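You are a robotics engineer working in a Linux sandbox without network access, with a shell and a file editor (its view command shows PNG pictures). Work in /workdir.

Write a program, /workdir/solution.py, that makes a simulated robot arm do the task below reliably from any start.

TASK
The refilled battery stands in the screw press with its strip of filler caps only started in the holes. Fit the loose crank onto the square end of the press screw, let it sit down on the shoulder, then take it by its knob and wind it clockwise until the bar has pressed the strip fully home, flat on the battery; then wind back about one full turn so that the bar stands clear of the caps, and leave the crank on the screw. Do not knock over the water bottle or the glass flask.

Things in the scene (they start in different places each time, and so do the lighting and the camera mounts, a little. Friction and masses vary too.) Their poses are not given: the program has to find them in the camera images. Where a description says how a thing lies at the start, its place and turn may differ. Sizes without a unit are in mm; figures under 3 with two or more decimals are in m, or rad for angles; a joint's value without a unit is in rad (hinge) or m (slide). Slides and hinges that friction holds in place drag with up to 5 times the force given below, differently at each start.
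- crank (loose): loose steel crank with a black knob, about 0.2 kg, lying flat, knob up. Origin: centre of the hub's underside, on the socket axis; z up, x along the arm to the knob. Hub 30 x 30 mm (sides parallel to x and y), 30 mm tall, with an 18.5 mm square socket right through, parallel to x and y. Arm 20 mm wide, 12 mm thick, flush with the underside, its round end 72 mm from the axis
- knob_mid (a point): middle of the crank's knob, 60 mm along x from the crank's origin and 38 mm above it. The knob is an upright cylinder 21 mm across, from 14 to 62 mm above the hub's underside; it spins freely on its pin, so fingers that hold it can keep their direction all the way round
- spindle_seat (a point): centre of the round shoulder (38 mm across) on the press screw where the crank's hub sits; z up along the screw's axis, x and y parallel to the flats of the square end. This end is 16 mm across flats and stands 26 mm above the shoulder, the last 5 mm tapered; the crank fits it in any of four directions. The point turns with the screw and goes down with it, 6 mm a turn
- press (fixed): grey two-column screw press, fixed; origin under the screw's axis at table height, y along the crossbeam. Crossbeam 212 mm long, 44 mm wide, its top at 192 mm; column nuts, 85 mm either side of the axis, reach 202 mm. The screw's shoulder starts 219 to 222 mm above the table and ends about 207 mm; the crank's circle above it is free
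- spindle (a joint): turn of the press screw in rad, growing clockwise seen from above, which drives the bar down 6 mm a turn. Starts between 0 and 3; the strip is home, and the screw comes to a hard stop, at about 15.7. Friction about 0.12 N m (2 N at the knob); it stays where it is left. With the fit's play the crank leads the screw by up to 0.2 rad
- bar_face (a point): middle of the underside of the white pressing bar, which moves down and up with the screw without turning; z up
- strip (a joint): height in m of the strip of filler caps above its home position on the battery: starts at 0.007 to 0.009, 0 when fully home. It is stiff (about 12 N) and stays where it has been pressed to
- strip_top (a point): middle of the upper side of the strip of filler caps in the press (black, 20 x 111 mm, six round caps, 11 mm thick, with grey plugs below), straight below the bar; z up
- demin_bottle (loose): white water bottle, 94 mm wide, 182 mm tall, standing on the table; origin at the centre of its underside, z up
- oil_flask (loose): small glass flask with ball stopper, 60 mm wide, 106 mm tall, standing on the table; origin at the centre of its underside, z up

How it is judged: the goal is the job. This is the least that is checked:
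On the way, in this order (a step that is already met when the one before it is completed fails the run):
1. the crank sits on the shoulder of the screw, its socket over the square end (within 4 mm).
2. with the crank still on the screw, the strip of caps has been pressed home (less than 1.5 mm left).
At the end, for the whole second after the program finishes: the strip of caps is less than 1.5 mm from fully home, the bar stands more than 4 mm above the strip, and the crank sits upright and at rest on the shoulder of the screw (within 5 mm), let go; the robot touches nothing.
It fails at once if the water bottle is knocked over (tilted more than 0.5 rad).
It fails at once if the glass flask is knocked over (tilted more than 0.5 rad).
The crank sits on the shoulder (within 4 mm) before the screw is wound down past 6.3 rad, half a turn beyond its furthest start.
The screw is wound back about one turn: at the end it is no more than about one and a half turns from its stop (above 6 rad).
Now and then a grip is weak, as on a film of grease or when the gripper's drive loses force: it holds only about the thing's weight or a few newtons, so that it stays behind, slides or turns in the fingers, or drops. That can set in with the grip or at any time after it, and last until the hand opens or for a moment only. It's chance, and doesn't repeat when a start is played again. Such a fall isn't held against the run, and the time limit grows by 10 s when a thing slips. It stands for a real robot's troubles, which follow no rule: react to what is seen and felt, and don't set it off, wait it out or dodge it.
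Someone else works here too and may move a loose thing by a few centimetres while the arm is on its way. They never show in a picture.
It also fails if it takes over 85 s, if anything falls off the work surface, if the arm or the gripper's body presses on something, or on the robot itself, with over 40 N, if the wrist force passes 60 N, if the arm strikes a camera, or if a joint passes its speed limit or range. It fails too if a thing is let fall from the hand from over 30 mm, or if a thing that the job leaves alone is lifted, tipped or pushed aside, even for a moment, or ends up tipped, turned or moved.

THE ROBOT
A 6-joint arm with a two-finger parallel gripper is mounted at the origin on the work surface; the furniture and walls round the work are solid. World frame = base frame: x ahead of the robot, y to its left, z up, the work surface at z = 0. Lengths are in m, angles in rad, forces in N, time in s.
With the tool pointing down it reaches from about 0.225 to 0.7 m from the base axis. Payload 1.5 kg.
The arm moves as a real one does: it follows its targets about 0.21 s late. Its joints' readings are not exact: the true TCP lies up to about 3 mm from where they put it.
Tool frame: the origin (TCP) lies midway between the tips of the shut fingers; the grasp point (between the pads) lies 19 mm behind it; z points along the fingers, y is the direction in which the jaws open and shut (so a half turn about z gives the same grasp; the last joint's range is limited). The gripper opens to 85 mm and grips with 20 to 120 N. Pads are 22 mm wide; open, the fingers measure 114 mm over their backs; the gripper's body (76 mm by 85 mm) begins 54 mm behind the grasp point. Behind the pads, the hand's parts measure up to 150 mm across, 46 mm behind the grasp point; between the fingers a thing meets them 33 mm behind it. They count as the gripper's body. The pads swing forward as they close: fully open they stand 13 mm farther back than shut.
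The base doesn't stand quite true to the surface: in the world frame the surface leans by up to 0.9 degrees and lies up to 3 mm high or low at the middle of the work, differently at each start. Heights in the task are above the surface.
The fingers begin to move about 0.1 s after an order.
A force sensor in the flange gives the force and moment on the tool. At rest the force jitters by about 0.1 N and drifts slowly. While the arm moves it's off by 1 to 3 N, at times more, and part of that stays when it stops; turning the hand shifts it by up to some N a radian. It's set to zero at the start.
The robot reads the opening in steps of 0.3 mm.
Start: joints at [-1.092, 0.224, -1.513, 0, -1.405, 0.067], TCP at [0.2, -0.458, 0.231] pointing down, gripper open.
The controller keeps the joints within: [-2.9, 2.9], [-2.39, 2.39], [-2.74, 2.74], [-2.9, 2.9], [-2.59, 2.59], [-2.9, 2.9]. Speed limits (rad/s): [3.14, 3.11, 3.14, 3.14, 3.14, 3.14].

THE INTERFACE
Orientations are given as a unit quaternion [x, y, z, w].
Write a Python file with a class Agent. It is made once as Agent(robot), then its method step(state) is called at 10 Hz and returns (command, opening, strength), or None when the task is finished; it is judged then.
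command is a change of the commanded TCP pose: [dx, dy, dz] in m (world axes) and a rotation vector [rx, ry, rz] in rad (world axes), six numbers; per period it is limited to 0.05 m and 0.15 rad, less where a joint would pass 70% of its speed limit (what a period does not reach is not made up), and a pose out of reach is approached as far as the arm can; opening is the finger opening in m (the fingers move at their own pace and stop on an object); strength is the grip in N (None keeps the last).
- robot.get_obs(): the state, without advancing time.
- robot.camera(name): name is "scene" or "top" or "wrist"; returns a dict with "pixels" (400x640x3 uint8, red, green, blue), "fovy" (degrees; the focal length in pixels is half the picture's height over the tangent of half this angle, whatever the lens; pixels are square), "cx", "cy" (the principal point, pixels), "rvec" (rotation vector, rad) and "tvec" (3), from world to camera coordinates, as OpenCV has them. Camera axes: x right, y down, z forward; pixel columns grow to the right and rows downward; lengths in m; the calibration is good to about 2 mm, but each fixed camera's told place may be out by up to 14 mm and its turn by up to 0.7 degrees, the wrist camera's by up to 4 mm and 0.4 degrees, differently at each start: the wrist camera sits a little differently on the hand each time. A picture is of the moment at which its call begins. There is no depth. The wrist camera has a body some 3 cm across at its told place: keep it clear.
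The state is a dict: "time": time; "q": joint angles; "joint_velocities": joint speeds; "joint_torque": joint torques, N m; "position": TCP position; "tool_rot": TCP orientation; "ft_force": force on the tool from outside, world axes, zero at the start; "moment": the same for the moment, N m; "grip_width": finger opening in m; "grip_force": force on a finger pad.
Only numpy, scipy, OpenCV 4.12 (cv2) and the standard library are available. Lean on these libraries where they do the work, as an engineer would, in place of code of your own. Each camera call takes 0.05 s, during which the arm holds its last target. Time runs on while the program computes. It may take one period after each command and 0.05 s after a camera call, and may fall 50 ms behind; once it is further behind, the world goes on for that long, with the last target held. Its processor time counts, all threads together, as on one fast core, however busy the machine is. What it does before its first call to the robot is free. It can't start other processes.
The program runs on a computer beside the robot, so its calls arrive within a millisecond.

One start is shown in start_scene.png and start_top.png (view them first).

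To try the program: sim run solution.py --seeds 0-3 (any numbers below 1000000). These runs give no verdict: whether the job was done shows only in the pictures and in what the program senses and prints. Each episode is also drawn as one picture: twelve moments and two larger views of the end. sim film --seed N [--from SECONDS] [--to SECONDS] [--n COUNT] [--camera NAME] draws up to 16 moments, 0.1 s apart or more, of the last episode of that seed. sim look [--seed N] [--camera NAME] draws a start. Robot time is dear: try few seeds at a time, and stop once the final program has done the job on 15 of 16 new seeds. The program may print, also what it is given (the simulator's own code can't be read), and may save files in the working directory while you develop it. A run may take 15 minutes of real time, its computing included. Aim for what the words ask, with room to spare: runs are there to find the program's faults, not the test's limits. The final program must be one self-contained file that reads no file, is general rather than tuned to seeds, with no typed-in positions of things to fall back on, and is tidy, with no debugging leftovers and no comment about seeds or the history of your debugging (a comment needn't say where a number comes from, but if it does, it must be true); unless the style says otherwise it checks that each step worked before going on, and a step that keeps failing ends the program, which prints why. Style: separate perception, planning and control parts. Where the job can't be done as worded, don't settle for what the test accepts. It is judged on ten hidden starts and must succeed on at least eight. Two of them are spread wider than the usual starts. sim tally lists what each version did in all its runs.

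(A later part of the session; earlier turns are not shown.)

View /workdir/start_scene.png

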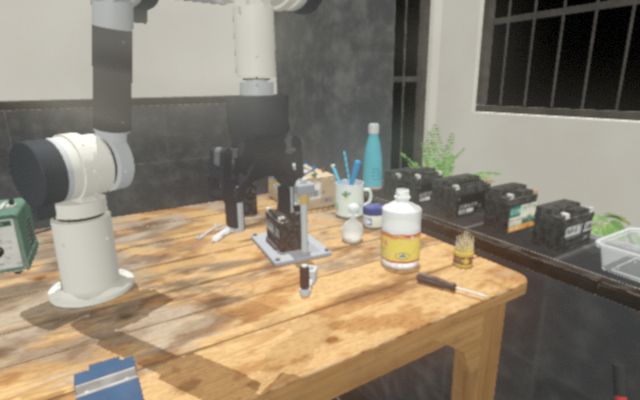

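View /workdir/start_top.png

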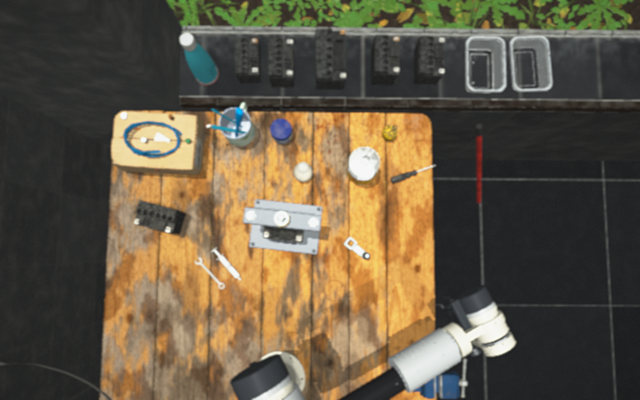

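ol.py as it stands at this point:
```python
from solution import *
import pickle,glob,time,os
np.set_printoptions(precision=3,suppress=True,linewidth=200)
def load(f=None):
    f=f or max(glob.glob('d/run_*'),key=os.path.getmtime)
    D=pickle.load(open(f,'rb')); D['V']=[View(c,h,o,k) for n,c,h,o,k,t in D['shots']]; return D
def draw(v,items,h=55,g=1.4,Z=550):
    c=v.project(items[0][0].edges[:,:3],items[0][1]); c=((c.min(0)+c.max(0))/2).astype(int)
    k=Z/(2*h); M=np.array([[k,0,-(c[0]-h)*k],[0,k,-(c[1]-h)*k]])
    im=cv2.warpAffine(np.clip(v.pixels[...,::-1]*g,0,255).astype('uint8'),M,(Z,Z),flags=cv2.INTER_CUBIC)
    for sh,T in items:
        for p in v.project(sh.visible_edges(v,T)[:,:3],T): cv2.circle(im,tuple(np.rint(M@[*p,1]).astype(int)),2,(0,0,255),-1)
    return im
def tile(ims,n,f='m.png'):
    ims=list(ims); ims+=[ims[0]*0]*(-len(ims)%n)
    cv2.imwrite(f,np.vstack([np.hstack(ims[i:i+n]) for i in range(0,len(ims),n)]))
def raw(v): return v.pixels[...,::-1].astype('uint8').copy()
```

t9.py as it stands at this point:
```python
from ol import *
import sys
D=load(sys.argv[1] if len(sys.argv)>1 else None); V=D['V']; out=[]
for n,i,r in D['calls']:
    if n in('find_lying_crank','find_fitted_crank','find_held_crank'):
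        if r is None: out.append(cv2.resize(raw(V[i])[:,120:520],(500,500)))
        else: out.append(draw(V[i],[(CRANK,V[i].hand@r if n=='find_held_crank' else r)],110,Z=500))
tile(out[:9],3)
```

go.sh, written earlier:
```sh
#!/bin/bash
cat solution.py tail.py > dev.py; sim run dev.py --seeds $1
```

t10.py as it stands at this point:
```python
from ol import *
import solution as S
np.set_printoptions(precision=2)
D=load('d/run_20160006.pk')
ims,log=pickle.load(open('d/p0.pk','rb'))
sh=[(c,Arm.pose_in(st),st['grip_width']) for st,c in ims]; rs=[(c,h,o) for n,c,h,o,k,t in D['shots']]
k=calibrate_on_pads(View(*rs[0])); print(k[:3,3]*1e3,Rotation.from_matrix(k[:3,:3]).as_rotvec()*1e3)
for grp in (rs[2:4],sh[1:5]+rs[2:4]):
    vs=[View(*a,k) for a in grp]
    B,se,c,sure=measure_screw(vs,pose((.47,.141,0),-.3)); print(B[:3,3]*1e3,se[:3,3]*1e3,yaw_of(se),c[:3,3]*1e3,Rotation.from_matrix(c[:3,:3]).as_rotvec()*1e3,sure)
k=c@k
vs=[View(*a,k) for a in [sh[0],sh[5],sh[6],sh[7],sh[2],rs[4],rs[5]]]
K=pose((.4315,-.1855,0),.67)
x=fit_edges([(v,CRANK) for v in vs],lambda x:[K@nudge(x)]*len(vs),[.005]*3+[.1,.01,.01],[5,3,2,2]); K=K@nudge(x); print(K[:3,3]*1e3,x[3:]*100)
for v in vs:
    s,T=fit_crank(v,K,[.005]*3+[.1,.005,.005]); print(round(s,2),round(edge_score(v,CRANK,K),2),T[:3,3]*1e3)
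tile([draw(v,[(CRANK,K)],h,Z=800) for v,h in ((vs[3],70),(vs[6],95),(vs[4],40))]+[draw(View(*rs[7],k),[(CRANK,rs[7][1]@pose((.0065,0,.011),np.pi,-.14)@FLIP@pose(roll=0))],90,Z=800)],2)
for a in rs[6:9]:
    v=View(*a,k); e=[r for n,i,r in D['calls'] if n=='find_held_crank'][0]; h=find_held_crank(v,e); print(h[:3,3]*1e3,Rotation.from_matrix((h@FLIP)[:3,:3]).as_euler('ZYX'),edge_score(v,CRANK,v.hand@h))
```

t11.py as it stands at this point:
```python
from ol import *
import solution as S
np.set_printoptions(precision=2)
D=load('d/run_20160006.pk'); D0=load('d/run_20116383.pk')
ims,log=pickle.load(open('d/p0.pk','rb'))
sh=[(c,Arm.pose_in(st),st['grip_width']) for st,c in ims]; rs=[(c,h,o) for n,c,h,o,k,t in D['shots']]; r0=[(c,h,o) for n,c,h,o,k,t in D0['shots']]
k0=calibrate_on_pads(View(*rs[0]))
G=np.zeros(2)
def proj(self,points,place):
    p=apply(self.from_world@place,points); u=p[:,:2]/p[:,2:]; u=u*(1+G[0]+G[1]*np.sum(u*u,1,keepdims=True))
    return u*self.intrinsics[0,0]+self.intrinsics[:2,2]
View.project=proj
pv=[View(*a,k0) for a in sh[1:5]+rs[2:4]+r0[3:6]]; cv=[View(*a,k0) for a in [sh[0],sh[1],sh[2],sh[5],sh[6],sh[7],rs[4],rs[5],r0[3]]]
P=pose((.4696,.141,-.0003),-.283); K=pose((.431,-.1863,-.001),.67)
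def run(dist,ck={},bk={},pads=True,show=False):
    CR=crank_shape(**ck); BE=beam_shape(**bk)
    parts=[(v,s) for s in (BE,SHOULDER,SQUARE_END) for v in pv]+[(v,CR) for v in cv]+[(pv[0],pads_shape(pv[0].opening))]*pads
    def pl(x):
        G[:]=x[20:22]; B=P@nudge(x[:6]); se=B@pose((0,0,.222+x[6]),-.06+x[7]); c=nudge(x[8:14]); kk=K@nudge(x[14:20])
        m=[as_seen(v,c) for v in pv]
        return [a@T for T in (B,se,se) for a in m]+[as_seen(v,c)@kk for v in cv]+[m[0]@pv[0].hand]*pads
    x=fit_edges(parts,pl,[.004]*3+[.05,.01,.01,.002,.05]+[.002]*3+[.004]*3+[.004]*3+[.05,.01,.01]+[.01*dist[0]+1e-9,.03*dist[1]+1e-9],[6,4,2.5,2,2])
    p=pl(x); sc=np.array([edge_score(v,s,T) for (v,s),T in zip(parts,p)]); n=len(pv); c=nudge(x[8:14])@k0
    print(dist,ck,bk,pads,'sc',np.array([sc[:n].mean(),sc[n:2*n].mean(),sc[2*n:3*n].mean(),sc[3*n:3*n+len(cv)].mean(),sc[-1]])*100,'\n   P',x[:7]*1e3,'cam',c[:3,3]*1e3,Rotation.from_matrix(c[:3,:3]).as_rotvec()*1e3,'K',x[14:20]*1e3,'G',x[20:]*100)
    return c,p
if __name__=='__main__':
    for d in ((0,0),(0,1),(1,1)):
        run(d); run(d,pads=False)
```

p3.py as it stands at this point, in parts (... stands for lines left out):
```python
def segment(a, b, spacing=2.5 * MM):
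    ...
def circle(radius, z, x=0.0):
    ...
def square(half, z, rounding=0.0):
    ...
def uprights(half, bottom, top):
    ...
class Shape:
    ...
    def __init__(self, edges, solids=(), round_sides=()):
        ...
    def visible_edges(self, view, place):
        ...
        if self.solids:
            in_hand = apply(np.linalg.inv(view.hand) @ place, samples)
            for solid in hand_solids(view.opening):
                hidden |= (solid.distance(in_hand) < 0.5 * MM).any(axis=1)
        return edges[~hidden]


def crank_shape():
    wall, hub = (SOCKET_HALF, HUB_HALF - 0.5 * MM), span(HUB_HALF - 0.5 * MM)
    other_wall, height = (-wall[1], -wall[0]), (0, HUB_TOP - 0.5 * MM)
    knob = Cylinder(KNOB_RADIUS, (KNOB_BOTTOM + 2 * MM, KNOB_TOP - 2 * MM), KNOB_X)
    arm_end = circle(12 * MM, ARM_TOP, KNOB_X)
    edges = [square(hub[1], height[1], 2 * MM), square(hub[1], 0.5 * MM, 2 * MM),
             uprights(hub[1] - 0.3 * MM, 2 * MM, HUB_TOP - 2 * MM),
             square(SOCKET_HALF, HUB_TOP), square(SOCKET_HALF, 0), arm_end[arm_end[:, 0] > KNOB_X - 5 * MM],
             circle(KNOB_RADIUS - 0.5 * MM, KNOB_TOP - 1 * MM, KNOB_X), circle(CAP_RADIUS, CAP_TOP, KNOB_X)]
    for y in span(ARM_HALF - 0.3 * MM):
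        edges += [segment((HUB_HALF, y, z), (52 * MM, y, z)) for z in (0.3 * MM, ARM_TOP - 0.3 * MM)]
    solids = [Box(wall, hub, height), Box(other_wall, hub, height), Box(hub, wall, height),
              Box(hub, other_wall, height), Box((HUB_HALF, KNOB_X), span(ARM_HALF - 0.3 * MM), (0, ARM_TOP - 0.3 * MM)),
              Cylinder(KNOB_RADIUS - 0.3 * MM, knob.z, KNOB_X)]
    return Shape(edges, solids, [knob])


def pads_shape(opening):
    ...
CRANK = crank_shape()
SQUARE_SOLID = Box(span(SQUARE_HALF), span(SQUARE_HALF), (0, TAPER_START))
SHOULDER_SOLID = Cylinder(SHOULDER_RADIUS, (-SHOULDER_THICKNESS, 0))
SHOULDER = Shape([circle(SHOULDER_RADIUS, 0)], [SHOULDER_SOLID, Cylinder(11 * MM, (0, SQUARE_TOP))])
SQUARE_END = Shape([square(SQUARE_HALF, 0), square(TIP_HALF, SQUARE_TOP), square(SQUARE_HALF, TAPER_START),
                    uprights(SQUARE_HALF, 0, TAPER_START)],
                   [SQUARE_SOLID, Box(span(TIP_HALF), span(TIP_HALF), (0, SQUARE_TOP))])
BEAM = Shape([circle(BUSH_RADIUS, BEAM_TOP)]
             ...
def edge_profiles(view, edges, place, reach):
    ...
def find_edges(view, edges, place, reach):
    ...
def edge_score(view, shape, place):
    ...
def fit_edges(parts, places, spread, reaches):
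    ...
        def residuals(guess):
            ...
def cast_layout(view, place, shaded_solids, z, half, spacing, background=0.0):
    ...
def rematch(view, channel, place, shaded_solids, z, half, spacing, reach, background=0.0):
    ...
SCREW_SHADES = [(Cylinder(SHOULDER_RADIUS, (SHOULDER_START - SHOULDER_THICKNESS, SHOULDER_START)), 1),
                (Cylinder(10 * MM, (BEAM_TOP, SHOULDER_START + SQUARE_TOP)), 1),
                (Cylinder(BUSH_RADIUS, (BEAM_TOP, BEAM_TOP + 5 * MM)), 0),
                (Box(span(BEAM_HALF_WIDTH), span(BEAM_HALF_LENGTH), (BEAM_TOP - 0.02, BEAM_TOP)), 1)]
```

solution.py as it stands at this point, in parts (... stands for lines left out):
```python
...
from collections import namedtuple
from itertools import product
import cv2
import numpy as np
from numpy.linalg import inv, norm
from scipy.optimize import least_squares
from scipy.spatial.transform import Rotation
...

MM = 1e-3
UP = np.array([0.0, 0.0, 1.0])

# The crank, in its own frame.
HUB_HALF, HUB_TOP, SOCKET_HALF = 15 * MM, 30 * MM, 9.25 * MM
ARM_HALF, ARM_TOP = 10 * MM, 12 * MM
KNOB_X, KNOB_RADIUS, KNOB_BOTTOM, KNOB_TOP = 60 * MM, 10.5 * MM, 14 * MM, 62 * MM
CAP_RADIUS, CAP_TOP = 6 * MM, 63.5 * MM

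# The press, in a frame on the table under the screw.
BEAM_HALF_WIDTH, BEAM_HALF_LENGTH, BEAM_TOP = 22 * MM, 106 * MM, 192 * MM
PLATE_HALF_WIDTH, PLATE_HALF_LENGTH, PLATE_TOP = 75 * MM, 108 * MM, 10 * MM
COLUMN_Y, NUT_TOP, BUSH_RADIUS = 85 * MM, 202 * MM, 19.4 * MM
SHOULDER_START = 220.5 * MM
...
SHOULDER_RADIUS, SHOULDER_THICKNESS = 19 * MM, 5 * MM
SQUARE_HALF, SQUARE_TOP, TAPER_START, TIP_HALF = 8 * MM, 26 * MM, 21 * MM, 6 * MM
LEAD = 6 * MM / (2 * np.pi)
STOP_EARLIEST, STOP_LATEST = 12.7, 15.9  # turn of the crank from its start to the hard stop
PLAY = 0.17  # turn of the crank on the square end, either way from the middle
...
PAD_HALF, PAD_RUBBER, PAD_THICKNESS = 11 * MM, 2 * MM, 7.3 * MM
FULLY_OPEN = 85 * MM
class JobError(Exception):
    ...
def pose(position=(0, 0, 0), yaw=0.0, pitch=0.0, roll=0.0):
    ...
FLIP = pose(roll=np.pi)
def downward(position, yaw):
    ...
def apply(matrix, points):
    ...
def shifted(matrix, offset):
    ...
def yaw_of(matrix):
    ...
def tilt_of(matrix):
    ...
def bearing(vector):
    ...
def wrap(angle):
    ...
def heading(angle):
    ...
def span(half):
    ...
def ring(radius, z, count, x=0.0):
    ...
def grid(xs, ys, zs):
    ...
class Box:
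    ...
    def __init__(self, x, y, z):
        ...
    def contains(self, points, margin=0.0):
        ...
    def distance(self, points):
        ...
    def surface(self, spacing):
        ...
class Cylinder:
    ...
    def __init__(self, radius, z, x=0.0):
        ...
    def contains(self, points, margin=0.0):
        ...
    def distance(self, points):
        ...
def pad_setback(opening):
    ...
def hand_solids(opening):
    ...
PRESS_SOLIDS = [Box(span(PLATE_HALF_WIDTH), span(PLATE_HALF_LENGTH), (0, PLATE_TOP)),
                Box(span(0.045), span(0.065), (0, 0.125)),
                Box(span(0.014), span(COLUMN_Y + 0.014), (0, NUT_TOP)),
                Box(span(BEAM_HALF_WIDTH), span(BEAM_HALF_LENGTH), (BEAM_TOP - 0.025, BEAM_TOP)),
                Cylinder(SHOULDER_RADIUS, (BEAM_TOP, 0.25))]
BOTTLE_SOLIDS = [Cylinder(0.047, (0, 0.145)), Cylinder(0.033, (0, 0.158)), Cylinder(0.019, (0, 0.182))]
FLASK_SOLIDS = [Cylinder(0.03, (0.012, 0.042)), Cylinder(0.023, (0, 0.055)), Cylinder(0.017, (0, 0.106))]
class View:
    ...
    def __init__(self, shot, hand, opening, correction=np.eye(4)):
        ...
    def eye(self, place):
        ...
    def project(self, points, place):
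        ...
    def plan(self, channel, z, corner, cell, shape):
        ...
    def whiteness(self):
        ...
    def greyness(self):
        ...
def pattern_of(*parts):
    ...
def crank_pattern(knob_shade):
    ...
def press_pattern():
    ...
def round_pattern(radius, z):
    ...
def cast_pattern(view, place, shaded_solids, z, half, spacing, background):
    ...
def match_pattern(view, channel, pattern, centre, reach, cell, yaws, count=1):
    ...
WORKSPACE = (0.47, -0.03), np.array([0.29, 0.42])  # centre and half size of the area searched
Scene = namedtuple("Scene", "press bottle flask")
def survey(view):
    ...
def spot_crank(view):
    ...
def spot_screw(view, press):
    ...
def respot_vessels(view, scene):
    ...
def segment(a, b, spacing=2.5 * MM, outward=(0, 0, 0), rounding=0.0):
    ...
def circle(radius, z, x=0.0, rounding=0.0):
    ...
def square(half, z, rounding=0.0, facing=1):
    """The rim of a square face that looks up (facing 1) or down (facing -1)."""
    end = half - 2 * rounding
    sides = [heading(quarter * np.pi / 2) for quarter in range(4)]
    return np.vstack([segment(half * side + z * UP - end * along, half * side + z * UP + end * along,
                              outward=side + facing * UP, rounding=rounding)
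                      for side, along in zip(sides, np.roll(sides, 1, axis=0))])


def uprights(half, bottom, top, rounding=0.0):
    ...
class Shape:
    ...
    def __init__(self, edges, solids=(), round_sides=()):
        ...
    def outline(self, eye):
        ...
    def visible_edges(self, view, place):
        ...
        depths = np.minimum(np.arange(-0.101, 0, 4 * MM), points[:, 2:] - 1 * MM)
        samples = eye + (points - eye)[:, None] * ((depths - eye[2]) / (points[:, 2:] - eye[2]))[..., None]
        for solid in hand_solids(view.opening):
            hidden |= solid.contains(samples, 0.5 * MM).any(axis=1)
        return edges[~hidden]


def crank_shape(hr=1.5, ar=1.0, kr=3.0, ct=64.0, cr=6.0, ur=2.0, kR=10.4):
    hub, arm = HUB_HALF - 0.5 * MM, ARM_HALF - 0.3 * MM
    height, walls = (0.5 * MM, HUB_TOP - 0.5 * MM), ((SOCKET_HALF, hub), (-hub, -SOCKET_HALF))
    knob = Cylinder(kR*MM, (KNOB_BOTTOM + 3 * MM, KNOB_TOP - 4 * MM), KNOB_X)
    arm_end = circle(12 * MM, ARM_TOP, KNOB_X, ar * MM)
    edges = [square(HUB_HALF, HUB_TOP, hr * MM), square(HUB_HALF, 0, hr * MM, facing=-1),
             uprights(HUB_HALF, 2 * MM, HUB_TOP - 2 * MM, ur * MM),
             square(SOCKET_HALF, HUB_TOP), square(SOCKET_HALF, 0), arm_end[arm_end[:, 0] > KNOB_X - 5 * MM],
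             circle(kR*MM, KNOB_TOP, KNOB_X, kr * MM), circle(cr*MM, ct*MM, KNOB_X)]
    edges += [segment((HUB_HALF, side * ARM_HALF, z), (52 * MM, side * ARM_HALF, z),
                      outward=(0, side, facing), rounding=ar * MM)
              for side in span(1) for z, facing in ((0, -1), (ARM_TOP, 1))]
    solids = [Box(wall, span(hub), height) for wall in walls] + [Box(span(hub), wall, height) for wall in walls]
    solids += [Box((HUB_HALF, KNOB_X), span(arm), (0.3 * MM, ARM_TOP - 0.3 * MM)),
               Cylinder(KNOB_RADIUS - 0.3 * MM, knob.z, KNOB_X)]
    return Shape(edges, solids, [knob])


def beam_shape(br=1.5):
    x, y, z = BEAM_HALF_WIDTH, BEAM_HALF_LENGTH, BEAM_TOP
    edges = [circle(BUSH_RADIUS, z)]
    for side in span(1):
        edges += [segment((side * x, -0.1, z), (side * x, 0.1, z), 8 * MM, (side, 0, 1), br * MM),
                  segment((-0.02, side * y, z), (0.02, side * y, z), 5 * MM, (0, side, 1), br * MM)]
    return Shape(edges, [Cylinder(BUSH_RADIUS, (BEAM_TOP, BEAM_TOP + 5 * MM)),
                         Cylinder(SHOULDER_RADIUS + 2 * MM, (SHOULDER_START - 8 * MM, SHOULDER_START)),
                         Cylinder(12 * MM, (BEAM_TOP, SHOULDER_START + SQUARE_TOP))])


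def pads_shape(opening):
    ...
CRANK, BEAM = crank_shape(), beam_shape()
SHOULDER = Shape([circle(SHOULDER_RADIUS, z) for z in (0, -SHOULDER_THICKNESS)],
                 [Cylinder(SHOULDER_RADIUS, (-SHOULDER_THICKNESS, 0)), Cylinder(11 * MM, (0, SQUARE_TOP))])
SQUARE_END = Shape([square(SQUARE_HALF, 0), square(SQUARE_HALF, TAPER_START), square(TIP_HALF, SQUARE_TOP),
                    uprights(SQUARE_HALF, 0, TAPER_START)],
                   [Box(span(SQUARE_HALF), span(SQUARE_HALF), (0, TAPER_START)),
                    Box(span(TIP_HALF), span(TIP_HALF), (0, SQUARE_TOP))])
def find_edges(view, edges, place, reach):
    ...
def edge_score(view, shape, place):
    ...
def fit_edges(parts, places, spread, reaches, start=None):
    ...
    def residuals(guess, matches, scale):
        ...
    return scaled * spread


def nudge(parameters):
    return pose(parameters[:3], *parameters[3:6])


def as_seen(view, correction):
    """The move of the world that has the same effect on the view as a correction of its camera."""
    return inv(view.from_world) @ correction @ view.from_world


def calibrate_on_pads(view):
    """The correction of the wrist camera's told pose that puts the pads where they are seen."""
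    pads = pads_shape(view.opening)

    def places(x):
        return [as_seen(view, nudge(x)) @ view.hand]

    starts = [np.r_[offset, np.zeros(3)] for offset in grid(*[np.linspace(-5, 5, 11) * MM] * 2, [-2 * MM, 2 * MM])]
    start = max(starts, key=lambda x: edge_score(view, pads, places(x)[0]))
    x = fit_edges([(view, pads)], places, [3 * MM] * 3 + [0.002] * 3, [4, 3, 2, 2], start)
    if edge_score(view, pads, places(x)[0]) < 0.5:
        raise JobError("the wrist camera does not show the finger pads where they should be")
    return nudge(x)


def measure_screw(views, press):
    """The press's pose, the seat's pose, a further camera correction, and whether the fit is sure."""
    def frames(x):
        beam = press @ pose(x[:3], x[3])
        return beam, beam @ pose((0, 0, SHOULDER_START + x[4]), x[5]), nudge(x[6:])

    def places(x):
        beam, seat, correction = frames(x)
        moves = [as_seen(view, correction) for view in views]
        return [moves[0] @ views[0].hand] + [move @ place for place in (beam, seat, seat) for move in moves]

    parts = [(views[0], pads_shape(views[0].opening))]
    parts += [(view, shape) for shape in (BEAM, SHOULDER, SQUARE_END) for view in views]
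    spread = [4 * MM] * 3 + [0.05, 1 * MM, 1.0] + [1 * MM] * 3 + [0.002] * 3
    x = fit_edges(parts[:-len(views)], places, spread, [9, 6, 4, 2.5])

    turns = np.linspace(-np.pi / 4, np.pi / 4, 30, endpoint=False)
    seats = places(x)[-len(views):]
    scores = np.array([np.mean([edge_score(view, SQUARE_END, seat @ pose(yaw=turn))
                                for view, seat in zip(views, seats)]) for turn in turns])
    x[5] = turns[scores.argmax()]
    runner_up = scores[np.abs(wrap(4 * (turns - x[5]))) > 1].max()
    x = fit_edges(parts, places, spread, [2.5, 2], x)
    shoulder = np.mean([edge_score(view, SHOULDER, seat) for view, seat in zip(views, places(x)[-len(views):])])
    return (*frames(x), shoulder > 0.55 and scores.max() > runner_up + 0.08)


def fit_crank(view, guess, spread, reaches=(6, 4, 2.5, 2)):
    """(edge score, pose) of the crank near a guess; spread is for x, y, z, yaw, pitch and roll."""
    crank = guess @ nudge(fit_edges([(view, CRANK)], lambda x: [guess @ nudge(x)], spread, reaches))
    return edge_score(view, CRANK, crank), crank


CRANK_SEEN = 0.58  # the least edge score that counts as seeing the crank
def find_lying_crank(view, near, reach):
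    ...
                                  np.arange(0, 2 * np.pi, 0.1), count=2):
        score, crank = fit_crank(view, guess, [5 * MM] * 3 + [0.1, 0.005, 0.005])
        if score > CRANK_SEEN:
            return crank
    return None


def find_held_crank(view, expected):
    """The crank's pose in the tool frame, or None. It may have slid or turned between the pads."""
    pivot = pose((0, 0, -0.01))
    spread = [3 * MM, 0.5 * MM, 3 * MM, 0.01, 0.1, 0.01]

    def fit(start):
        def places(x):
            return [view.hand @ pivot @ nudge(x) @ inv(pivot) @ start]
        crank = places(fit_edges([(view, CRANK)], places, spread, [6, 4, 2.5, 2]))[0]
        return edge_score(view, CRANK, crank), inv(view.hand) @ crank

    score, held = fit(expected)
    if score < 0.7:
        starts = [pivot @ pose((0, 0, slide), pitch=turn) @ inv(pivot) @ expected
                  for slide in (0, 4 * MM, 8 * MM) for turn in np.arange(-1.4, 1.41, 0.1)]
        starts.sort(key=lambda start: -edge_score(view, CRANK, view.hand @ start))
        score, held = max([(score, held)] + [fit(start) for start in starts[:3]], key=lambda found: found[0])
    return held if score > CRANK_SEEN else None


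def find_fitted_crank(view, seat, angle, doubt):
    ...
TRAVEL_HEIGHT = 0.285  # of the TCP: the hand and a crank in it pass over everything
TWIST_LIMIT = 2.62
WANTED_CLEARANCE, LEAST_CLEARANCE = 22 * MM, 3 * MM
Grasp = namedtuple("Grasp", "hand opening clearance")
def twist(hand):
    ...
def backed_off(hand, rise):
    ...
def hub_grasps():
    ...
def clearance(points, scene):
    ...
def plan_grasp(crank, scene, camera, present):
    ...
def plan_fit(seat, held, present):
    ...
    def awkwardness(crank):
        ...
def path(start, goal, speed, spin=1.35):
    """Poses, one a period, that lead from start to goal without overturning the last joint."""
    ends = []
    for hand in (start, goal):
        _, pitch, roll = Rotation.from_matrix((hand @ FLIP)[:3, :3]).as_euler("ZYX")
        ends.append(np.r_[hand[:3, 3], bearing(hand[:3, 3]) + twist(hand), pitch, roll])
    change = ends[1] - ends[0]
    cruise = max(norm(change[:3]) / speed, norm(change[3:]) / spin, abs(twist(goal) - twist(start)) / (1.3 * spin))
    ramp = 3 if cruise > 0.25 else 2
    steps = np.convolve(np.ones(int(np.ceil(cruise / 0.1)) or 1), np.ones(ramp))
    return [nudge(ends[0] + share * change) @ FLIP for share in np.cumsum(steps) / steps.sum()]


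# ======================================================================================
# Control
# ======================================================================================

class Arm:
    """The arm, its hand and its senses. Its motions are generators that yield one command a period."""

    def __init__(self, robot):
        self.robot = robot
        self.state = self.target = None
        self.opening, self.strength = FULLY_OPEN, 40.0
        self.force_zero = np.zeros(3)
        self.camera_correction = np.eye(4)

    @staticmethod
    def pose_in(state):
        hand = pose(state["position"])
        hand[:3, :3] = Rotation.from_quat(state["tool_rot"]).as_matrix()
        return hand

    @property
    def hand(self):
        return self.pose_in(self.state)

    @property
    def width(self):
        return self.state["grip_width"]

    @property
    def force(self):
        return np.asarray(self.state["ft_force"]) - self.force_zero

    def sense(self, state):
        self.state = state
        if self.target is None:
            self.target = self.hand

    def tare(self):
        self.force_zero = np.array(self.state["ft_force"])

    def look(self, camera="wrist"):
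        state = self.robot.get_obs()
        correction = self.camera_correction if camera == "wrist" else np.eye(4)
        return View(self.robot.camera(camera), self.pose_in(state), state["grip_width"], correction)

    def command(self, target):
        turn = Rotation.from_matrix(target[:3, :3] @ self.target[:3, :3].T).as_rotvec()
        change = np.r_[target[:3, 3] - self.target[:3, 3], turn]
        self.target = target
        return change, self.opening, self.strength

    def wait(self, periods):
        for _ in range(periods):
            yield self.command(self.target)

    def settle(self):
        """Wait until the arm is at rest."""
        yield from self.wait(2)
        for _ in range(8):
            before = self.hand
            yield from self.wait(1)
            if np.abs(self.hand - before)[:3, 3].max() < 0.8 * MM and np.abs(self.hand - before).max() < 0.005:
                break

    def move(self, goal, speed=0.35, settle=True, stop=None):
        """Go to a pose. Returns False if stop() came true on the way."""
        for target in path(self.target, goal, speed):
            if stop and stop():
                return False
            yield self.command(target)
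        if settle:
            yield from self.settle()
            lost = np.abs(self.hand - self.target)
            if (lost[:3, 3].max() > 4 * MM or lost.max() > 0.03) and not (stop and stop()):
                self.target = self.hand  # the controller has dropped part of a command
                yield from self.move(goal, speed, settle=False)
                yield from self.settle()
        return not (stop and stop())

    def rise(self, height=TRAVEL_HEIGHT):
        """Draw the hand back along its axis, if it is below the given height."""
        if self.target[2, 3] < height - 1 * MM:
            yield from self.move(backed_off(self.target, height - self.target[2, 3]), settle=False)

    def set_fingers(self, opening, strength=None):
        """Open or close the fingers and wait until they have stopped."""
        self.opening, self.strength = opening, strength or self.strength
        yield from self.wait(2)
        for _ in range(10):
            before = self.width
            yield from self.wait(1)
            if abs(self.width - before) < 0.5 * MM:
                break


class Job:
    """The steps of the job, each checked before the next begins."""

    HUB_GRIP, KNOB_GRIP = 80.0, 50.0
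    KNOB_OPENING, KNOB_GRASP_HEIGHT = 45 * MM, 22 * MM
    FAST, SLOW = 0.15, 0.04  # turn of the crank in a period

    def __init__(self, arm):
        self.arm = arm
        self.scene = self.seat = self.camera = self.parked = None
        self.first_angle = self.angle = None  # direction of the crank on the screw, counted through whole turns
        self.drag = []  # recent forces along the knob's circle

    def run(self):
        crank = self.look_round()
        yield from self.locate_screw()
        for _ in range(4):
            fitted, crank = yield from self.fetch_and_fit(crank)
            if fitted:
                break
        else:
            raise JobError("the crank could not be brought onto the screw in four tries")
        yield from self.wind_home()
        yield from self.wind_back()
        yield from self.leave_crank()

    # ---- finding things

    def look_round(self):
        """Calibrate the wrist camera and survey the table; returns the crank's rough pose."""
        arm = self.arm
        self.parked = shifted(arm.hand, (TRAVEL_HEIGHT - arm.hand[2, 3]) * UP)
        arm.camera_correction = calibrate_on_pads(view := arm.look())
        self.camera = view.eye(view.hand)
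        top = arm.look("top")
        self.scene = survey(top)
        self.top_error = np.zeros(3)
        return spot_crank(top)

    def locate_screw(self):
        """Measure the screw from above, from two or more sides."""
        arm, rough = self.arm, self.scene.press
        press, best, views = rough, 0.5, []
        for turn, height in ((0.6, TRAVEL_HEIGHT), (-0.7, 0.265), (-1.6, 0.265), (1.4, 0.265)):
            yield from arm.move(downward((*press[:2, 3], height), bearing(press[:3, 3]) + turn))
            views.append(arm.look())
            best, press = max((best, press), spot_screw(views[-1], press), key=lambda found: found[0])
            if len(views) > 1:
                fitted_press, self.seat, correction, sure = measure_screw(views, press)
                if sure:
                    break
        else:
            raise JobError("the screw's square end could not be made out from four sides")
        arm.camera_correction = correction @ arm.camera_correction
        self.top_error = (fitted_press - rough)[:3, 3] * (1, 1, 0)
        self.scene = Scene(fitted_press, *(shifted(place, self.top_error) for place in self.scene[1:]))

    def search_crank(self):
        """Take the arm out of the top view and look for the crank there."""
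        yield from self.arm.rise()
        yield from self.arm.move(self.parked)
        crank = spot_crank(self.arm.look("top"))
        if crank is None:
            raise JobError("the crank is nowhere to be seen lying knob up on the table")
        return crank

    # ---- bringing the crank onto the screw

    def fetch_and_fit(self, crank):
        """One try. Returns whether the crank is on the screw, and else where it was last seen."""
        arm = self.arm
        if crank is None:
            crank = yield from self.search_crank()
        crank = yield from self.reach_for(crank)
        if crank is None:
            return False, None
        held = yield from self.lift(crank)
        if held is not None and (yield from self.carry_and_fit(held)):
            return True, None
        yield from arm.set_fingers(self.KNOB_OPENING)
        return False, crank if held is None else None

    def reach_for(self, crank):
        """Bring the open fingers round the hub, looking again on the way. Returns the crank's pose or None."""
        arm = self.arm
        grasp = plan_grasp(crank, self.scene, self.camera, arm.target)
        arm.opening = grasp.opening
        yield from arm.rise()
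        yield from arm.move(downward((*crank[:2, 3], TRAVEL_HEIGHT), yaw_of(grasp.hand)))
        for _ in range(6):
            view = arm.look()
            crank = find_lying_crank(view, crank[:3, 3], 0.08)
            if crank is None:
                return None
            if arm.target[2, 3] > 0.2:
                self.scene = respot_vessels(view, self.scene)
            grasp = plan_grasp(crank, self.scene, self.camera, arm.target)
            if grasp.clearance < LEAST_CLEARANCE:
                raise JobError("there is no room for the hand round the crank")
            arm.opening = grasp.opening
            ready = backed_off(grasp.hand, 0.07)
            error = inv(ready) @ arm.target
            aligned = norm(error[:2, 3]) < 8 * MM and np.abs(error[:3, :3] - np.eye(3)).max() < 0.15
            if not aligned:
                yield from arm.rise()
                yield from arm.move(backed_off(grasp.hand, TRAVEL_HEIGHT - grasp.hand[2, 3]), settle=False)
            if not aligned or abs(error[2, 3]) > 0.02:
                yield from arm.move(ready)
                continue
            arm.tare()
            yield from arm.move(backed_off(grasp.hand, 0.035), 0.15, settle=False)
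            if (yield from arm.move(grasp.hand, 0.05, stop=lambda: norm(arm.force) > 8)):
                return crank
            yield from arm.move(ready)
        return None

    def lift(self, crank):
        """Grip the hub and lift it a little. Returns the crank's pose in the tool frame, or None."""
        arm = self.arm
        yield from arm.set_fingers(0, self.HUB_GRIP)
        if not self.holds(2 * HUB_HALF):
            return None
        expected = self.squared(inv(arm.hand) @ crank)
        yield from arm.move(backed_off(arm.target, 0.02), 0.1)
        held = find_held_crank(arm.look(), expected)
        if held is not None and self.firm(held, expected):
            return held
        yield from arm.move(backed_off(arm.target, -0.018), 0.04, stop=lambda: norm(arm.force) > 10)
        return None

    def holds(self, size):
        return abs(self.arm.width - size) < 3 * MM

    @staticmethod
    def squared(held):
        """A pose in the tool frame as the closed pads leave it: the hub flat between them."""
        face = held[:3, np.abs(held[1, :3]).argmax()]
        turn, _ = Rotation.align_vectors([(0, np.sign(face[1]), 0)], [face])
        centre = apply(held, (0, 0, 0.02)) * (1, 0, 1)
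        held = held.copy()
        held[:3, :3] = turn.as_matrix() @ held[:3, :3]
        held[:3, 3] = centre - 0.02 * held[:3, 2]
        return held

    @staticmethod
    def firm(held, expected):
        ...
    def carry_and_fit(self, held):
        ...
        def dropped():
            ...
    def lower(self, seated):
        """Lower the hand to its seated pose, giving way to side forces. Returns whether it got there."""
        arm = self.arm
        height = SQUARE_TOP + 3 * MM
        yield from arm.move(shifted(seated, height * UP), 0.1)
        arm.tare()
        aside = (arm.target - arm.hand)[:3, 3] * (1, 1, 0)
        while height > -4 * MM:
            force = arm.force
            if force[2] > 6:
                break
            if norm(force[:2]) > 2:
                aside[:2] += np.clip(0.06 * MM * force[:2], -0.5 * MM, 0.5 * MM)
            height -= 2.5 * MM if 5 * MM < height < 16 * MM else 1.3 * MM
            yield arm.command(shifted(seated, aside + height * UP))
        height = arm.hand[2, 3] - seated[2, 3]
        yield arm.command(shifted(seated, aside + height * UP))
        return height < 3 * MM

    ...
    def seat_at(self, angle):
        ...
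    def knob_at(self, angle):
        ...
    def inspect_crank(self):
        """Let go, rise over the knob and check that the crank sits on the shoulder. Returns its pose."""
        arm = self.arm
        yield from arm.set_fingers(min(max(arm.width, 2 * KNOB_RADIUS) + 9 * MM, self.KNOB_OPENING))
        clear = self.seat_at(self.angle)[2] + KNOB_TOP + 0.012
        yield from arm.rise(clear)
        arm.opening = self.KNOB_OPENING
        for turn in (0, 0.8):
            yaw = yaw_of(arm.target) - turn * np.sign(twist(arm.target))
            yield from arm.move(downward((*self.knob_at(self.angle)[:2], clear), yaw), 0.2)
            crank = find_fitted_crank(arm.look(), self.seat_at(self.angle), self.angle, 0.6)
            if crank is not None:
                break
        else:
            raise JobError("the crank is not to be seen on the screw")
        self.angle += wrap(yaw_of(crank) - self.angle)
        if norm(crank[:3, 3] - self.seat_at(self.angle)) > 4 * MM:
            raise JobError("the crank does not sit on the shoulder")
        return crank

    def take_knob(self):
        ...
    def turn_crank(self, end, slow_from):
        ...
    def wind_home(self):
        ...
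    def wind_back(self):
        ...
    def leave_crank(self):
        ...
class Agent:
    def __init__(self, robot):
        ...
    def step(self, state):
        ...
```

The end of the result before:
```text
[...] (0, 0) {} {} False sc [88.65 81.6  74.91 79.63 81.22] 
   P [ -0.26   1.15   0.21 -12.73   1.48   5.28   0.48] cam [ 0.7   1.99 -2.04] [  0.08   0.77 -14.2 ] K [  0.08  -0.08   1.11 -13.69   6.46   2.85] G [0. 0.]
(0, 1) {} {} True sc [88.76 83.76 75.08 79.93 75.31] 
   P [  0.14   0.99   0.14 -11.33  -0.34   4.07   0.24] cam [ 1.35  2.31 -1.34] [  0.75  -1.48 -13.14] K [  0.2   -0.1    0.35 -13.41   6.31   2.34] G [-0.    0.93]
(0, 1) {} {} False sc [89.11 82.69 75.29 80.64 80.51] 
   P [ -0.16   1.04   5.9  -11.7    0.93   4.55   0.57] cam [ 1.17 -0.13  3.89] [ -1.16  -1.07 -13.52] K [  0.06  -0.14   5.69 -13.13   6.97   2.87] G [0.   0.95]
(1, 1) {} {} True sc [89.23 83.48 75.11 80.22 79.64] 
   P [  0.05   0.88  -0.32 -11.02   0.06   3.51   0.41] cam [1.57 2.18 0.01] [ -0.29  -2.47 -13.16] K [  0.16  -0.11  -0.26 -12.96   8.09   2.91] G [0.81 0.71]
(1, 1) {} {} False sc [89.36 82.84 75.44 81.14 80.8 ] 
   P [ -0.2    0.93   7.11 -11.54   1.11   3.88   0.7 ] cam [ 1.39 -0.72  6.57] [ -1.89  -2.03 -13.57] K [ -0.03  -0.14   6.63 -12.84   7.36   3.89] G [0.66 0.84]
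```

```bash
cd /workdir; cat > t12.py <<'E'
from ol import *
import solution as S
np.set_printoptions(precision=2)
D=load('d/run_20160006.pk'); D0=load('d/run_20116383.pk')
ims,log=pickle.load(open('d/p0.pk','rb'))
sh=[(c,Arm.pose_in(st),st['grip_width']) for st,c in ims]; rs=[(c,h,o) for n,c,h,o,k,t in D['shots']]; r0=[(c,h,o) for n,c,h,o,k,t in D0['shots']]
for a in (rs[0],sh[2],sh[8],rs[5],rs[4]):
    k=calibrate_on_pads(View(*a)); v=View(*a,k); print('pads',round(a[2],3),k[:3,3]*1e3,Rotation.from_matrix(k[:3,:3]).as_rotvec()*1e3,v.eye(v.hand)*1e3, (apply(k@View(*a).from_world@v.hand,(0,0,.02)))*1e3)
k0=calibrate_on_pads(View(*rs[0]))
P=pose((.4696,.141,-.0003),-.283); K=pose((.431,-.1863,-.001),.67)
for a in sh[1:5]+rs[2:4]:
    v=View(*a,k0); f=lambda x:[P@pose(x[:3],x[3]),*[P@pose(x[:3],x[3])@pose((0,0,.222+x[4]),-.06+x[5])]*2]
    x=fit_edges([(v,BEAM),(v,SHOULDER),(v,SQUARE_END)],f,[.004]*3+[.05,.001,.05],[4,3,2]); print(round(yaw_of(v.hand),2),v.hand[2,3].round(3),f(x)[1][:3,3]*1e3,x[2:]*1e3)
cv=[View(*a,k0) for a in [sh[5],rs[4],sh[6],sh[7],rs[5]]]; hv=[View(*a,k0) for a in rs[6:9]]
e=[r for n,i,r in D['calls'] if n=='find_held_crank'][0]
def run(**kw):
    S.CRANK=crank_shape(**kw); r=[S.fit_crank(v,K,[.005]*3+[.1,.005,.005]) for v in cv]; h=[S.find_held_crank(v,e) for v in hv]
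    print(kw,np.array([s for s,_ in r])*100,np.array([T[2,3] for _,T in r])*1e3,*[a[:3,3]*1e3 for a in h[:2]],round(edge_score(hv[0],S.CRANK,hv[0].hand@h[0]),2))
run()
for k,vals in dict(hr=[.5,1,2,2.5],ar=[0,2],kr=[1.5,4.5],ct=[63,65,66],cr=[5.5,6.5],ur=[1,3],kR=[10,10.2]).items():
    for a in vals: run(**{k:a})
E
python3 t12.py
```

```text
pads 0.085 [ 2.23  2.11 -1.75] [-0.99 -3.77 -4.96] [  87.01  -23.04 -139.29] [ 22.77  30.42 178.98]
pads 0.085 [ 2.31  2.17 -2.  ] [-0.97 -3.87 -4.03] [  86.99  -23.12 -139.04] [ 22.8   30.5  178.73]
pads 0.05 [ 2.76  2.2  -0.99] [-1.28 -6.   -2.9 ] [  87.34  -23.57 -139.99] [ 22.83  30.61 179.79]
pads 0.044 [ 2.95  2.32 -0.19] [-1.25 -6.44 -2.71] [  87.71  -23.77 -140.71] [ 22.94  30.72 180.59]
pads 0.044 [ 2.99  2.3  -0.3 ] [-1.32 -6.49 -1.75] [  87.66  -23.81 -140.6 ] [ 22.95  30.74 180.48]
-0.0 0.331 [470.05 141.33 222.26] [-0.37 -2.11  0.93 35.23]
0.0 0.271 [469.97 141.25 222.18] [-0.02 -0.5   0.5   4.33]
1.57 0.27 [469.18 141.55 222.27] [-0.03 -6.55  0.6  16.53]
-1.3 0.27 [469.87 140.78 221.72] [-0.29  0.37  0.31  3.7 ]
0.91 0.286 [469.8  141.51 222.39] [ 0.07 -4.63  0.62 -2.07]
-0.41 0.265 [470.12 141.18 221.99] [-0.12 -0.19  0.41 10.73]
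{} [89.42 87.59 89.34 82.18 76.05] [-6.96 -5.2  -2.16 -1.68 -1.01] [ 5.76 -1.4   9.33] [ 5.92 -1.67  8.72] 0.8
{'hr': 0.5} [90.55 87.59 88.46 83.44 78.48] [-8.8  -5.91 -4.18 -2.96 -1.82] [ 4.04 -0.53 12.14] [ 4.32 -0.73 11.55] 0.81
{'hr': 1} [90.27 87.69 89.7  83.23 77.59] [-8.83 -5.38 -2.57 -2.27 -1.42] [ 4.81 -0.96 10.87] [ 5.49 -1.51  9.5 ] 0.8
{'hr': 2} [88.96 87.36 87.74 80.53 74.15] [-7.4  -5.09 -2.88 -1.72 -0.51] [ 6.45 -1.7   8.23] [ 6.21 -1.77  8.03] 0.8
{'hr': 2.5} [88.65 87.34 86.49 79.55 73.57] [-7.29 -5.04 -4.07 -1.85  0.03] [ 7.14 -1.95  7.12] [ 6.36 -1.92  7.22] 0.78
{'ar': 0} [89.62 87.55 88.58 81.83 75.22] [-8.16 -5.18 -3.2  -1.93 -1.03] [ 5.84 -1.52  9.21] [ 6.02 -1.77  8.6 ] 0.8
{'ar': 2} [89.88 87.6  88.98 81.87 76.89] [-7.73 -5.08 -1.59 -1.81 -0.96] [ 5.71 -1.28  9.36] [ 5.8  -1.58  8.76] 0.81
{'kr': 1.5} [89.84 87.57 88.39 82.46 74.44] [-8.3  -6.19 -2.74 -1.3  -0.97] [ 5.76 -1.4   9.33] [ 5.92 -1.67  8.72] 0.8
{'kr': 4.5} [89.5  87.41 88.57 84.74 77.51] [-7.15 -3.95 -2.08 -1.77 -0.86] [ 5.76 -1.4   9.33] [ 5.92 -1.67  8.72] 0.8
{'ct': 63} [89.05 87.22 88.85 80.4  76.06] [-7.44 -4.67 -2.16 -1.98  0.47] [ 5.76 -1.4   9.33] [ 5.92 -1.67  8.72] 0.8
{'ct': 65} [89.73 87.8  89.69 84.75 77.14] [-7.6  -5.66 -1.9  -1.36 -2.39] [ 5.76 -1.4   9.33] [ 5.92 -1.67  8.72] 0.8
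{'ct': 66} [89.25 87.92 89.81 86.11 76.67] [-6.95 -6.1  -1.6  -1.29 -3.5 ] [ 5.76 -1.4   9.33] [ 5.92 -1.67  8.72] 0.8
{'cr': 5.5} [88.73 87.93 89.48 85.22 76.42] [-6.38 -4.41 -1.25 -0.82 -1.13] [ 5.76 -1.4   9.33] [ 5.92 -1.67  8.72] 0.8
{'cr': 6.5} [87.92 86.28 87.89 85.08 74.41] [-7.36 -6.03 -1.78 -1.11 -1.26] [ 5.76 -1.4   9.33] [ 5.92 -1.67  8.72] 0.8
{'ur': 1} [89.48 87.54 88.9  81.63 75.24] [-7.55 -5.11 -2.15 -1.49 -0.89] [ 5.6  -1.31  9.6 ] [ 4.5  -1.14 11.02] 0.79
{'ur': 3} [89.46 87.59 89.82 83.17 77.2 ] [-6.96 -5.2  -1.03 -1.02 -1.02] [ 5.67 -0.86  9.58] [ 7.06 -1.92  7.43] 0.8
{'kR': 10} [89.26 86.26 87.49 84.46 75.75] [-8.82 -4.04 -2.31 -1.03 -0.8 ] [ 5.8  -1.38  9.26] [ 5.92 -1.67  8.7 ] 0.8
{'kR': 10.2} [89.16 88.24 88.96 83.51 76.56] [-7.01 -4.13 -2.06 -1.43 -0.75] [ 5.75 -1.4   9.33] [ 5.94 -1.67  8.72] 0.8
```

```bash
cd /workdir; python3 - <<'E'
s=open('solution.py').read()
def rep(a,b,n=1):
    global s
    assert s.count(a)>=1,a
    s=s.replace(a,b)
rep("def crank_shape(hr=1.5, ar=1.0, kr=3.0, ct=64.0, cr=6.0, ur=2.0, kR=10.4):","def crank_shape():")
rep("kR*MM","KNOB_RADIUS"); rep("hr * MM","0.5 * MM"); rep("ar * MM","1.5 * MM"); rep("ur * MM","2.5 * MM"); rep("kr * MM","4.5 * MM"); rep("circle(cr*MM, ct*MM","circle(CAP_RADIUS, CAP_TOP")
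rep("6 * MM, 63.5 * MM","5.7 * MM, 65 * MM"); rep("def beam_shape(br=1.5)","def beam_shape()"); rep("br * MM","1.5 * MM")
rep("    end = half - 2 * rounding\n","    end = half - 4 * rounding\n")
a=s.index("def as_seen"); b=s.index("def fit_crank")
s=s[:a]+'''def calibrate_on_pads(view):
    """The correction of the wrist camera's told pose that puts the pads where they are seen."""
    pads = pads_shape(view.opening)

    def places(x):
        return [inv(view.from_world) @ nudge(x) @ view.from_world @ view.hand]

    starts = [np.r_[offset, np.zeros(3)] for offset in grid(*[np.linspace(-5, 5, 11) * MM] * 2, [-2 * MM, 2 * MM])]
    start = max(starts, key=lambda x: edge_score(view, pads, places(x)[0]))
    x = fit_edges([(view, pads)], places, [3 * MM] * 3 + [0.002] * 3, [4, 3, 2, 2], start)
    if edge_score(view, pads, places(x)[0]) < 0.5:
        raise JobError("the wrist camera does not show the finger pads where they should be")
    return nudge(x)


def measure_screw(views, press):
    """The press's pose, the seat's pose, and whether the fit is beyond doubt."""
    def frames(x):
        beam = press @ pose(x[:3], x[3])
        return beam, beam @ pose((0, 0, SHOULDER_START + x[4]), x[5])

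    def places(x):
        beam, seat = frames(x)
        return [place for place in (beam, seat, seat) for _ in views]

    def score(shape, place):
        return np.mean([edge_score(view, shape, place) for view in views])

    parts = [(view, shape) for shape in (BEAM, SHOULDER, SQUARE_END) for view in views]
    spread = [4 * MM] * 3 + [0.05, 1 * MM, 1.0]
    x = fit_edges(parts[:-len(views)], places, spread, [9, 6, 4, 2.5])
    turns = np.linspace(-np.pi / 4, np.pi / 4, 30, endpoint=False)
    scores = np.array([score(SQUARE_END, frames(x)[1] @ pose(yaw=turn)) for turn in turns])
    x[5] = turns[scores.argmax()]
    runner_up = scores[np.abs(wrap(4 * (turns - x[5]))) > 1].max()
    beam, seat = frames(fit_edges(parts, places, spread, [2.5, 2], x))
    return beam, seat, score(SHOULDER, seat) > 0.55 and scores.max() > runner_up + 0.08


'''+s[b:]
rep("fitted_press, self.seat, correction, sure","fitted_press, self.seat, sure")
rep("        arm.camera_correction = correction @ arm.camera_correction\n","")
a=s.index("    @staticmethod\n    def squared"); b=s.index("    @staticmethod\n    def firm")
s=s[:a]+s[b:]
rep("self.squared(","squared(")
rep("def find_held_crank",'''def squared(held):
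    """A crank's pose in the tool frame as the closed pads leave it: the hub flat between them."""
    face = held[:3, np.abs(held[1, :3]).argmax()]
    turn, _ = Rotation.align_vectors([(0, np.sign(face[1]), 0)], [face])
    centre = apply(held, (0, 0, 0.02)) * (1, 0, 1)
    held = held.copy()
    held[:3, :3] = turn.as_matrix() @ held[:3, :3]
    held[:3, 3] = centre - 0.02 * held[:3, 2]
    return held


def find_held_crank''')
rep("    return held if score > CRANK_SEEN else None","    return squared(held) if score > CRANK_SEEN else None")
rep("while height > -4 * MM:","while height > -7 * MM:")
rep('''            if norm(force[:2]) > 2:
                aside[:2] += np.clip(0.06 * MM * force[:2], -0.5 * MM, 0.5 * MM)''','''            if norm(force[:2]) > 1.2:
                aside[:2] += np.clip(0.1 * MM * force[:2], -0.5 * MM, 0.5 * MM)''')
rep("return height < 3 * MM","return height < 6 * MM")
rep("        self.top_error = np.zeros(3)\n","")
rep("self.top_error","error")
rep("KNOB_TOP + 0.012","CAP_TOP + 0.01")
open('solution.py','w').write(s)
E
./go.sh 0; python3 t9.py
```

```text
seed 0: ran (62.93 s, 1.23 s of it while the program computed)
  peaks (forces smoothed over 0.04 s; joint_speed as a share of its limit): {'wrist_N': 19.14, 'joint_speed': 0.54}
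  printed:
    0.0 calibrate_on_pads [ 2.23 2.11 -1.75 -0.  -0.  -0. ] sc=0.90  cpu=0.14
    0.0 spot_crank [ 440.  -182.5   0.   0.65  0.   0. ]   cpu=0.17
    3.0 spot_screw (0.887, [470.  141.   0.  -0.31  0.   0. ])   cpu=0.04
    4.9 spot_screw (0.898, [470.  141.   0.  -0.31  0.   0. ])   cpu=0.05
    4.9 measure_screw ([469.78 141.2  -0.86 -0.29  0.   0. ], [469.78 141.2 221.43 -0.34  0.   0. ], True) sc=0.88 sq 0.80 med 0.36 cpu=0.21
    4.9 plan_grasp ([ 443.17 -180.06  8.   -2.49  0.   -0. ], 0.044, 0.039)   cpu=0.00
    7.7 find_lying_crank [ 431.79 -187.2  -5.13  0.67  0.   0.01] sc=0.87  cpu=0.09
    7.7 respot_vessels ([469.78 141.2  -0.86 -0.29  0.   0. ], [ 552.78 -249.8   0.   0.   0.   0. ], [ 710.78 -104.8   0.   0.   0.   0. ])   cpu=0.02
    7.7 plan_grasp ([ 434.97 -184.76  2.87  -2.47  -0.   -0.01], 0.044, 0.020)   cpu=0.01
    9.2 find_lying_crank [ 431.95 -185.96  -2.63  0.67  -0.01  0.01] sc=0.79  cpu=0.09
    9.2 plan_grasp ([ 435.05 -183.57  5.41  -2.47  0.01  -0.01], 0.044, 0.021)   cpu=0.00
    12.1 find_held_crank [ 2.92 -0.  8.56 3.14 0.01 -0. ] sc=0.80  cpu=0.04
    10.9 - 12.1 JOB lift [ 2.92 -0.  8.56 3.14 0.01 -0. ]  w=28.8
    15.8 spot_crank [ 437.5 -185.   0.   0.65  0.   0. ]   cpu=0.16
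    13.8 - 15.8 JOB search_crank [ 437.5 -185.   0.   0.65  0.   0. ]  w=45.1
    15.8 plan_grasp ([ 441.78 -181.72  8.1   0.65  -0.14  -0. ], 0.044, 0.022)   cpu=0.01
    18.0 find_lying_crank [ 429.06 -187.48  -2.02  0.66  0.01  -0. ] sc=0.92  cpu=0.09
    18.0 respot_vessels ([469.78 141.2  -0.86 -0.29  0.   0. ], [ 554.78 -247.8   0.   0.   0.   0. ], [ 710.78 -104.8   0.   0.   0.   0. ])   cpu=0.02
    18.0 plan_grasp ([ 432.26 -184.97  5.94  0.66  0.01  -0. ], 0.044, 0.024)   cpu=0.01
    19.5 find_lying_crank [ 429.31 -187.02  -1.65  0.67  0.01  0.01] sc=0.84  cpu=0.10
    19.5 plan_grasp ([ 432.58 -184.51  6.29  0.67  0.01  0.01], 0.044, 0.022)   cpu=0.01
    22.5 find_held_crank [-2.77 0.  7.74 -0.  0.01 -0. ] sc=0.75  cpu=0.05
    21.3 - 22.5 JOB lift [-2.77 0.  7.74 -0.  0.01 -0. ]  w=28.5
    25.2 find_held_crank [-3.32 0.  8.28 -0.  0.01 -0. ] sc=0.76  cpu=0.04
    25.2 - 28.2 JOB lower True  w=28.5
    29.7 find_fitted_crank [469.56 139.76 221.55  1.23  0.01 -0. ] sc=0.78 rel [-0.21 -1.44  0.12] cpu=0.19
    31.4 - 49.8 JOB turn_crank done turned 16.10 drag 9.4 w=19.8
    51.0 find_fitted_crank [469.14 142.39 205.57 -2.23  0.  -0.01] sc=0.81 rel [-0.64  1.19 -0.48] cpu=0.17
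    52.8 - 53.7 JOB turn_crank done turned 16.12 drag 9.4 w=19.8
    54.9 find_fitted_crank [469.06 142.4 205.89 -2.22  0.01 -0.01] sc=0.79 rel [-0.72  1.2  -0.15] cpu=0.27
    56.8 - 57.7 JOB turn_crank done turned 16.12 drag 9.4 w=19.8
    58.9 find_fitted_crank [469.2 142.29 205.31 -2.21  0.01 -0.01] sc=0.81 rel [-0.58  1.09 -0.73] cpu=0.18
    60.6 - 61.6 JOB turn_crank done turned 16.12 drag 9.4 w=19.8
    Stopped: the screw's stop was not reached in four tries (the last ended 'done').
    saved d/run_20364265.pk
seed 0 drawn, picture: /workdir/pics/film_6_0.png
1 run
```

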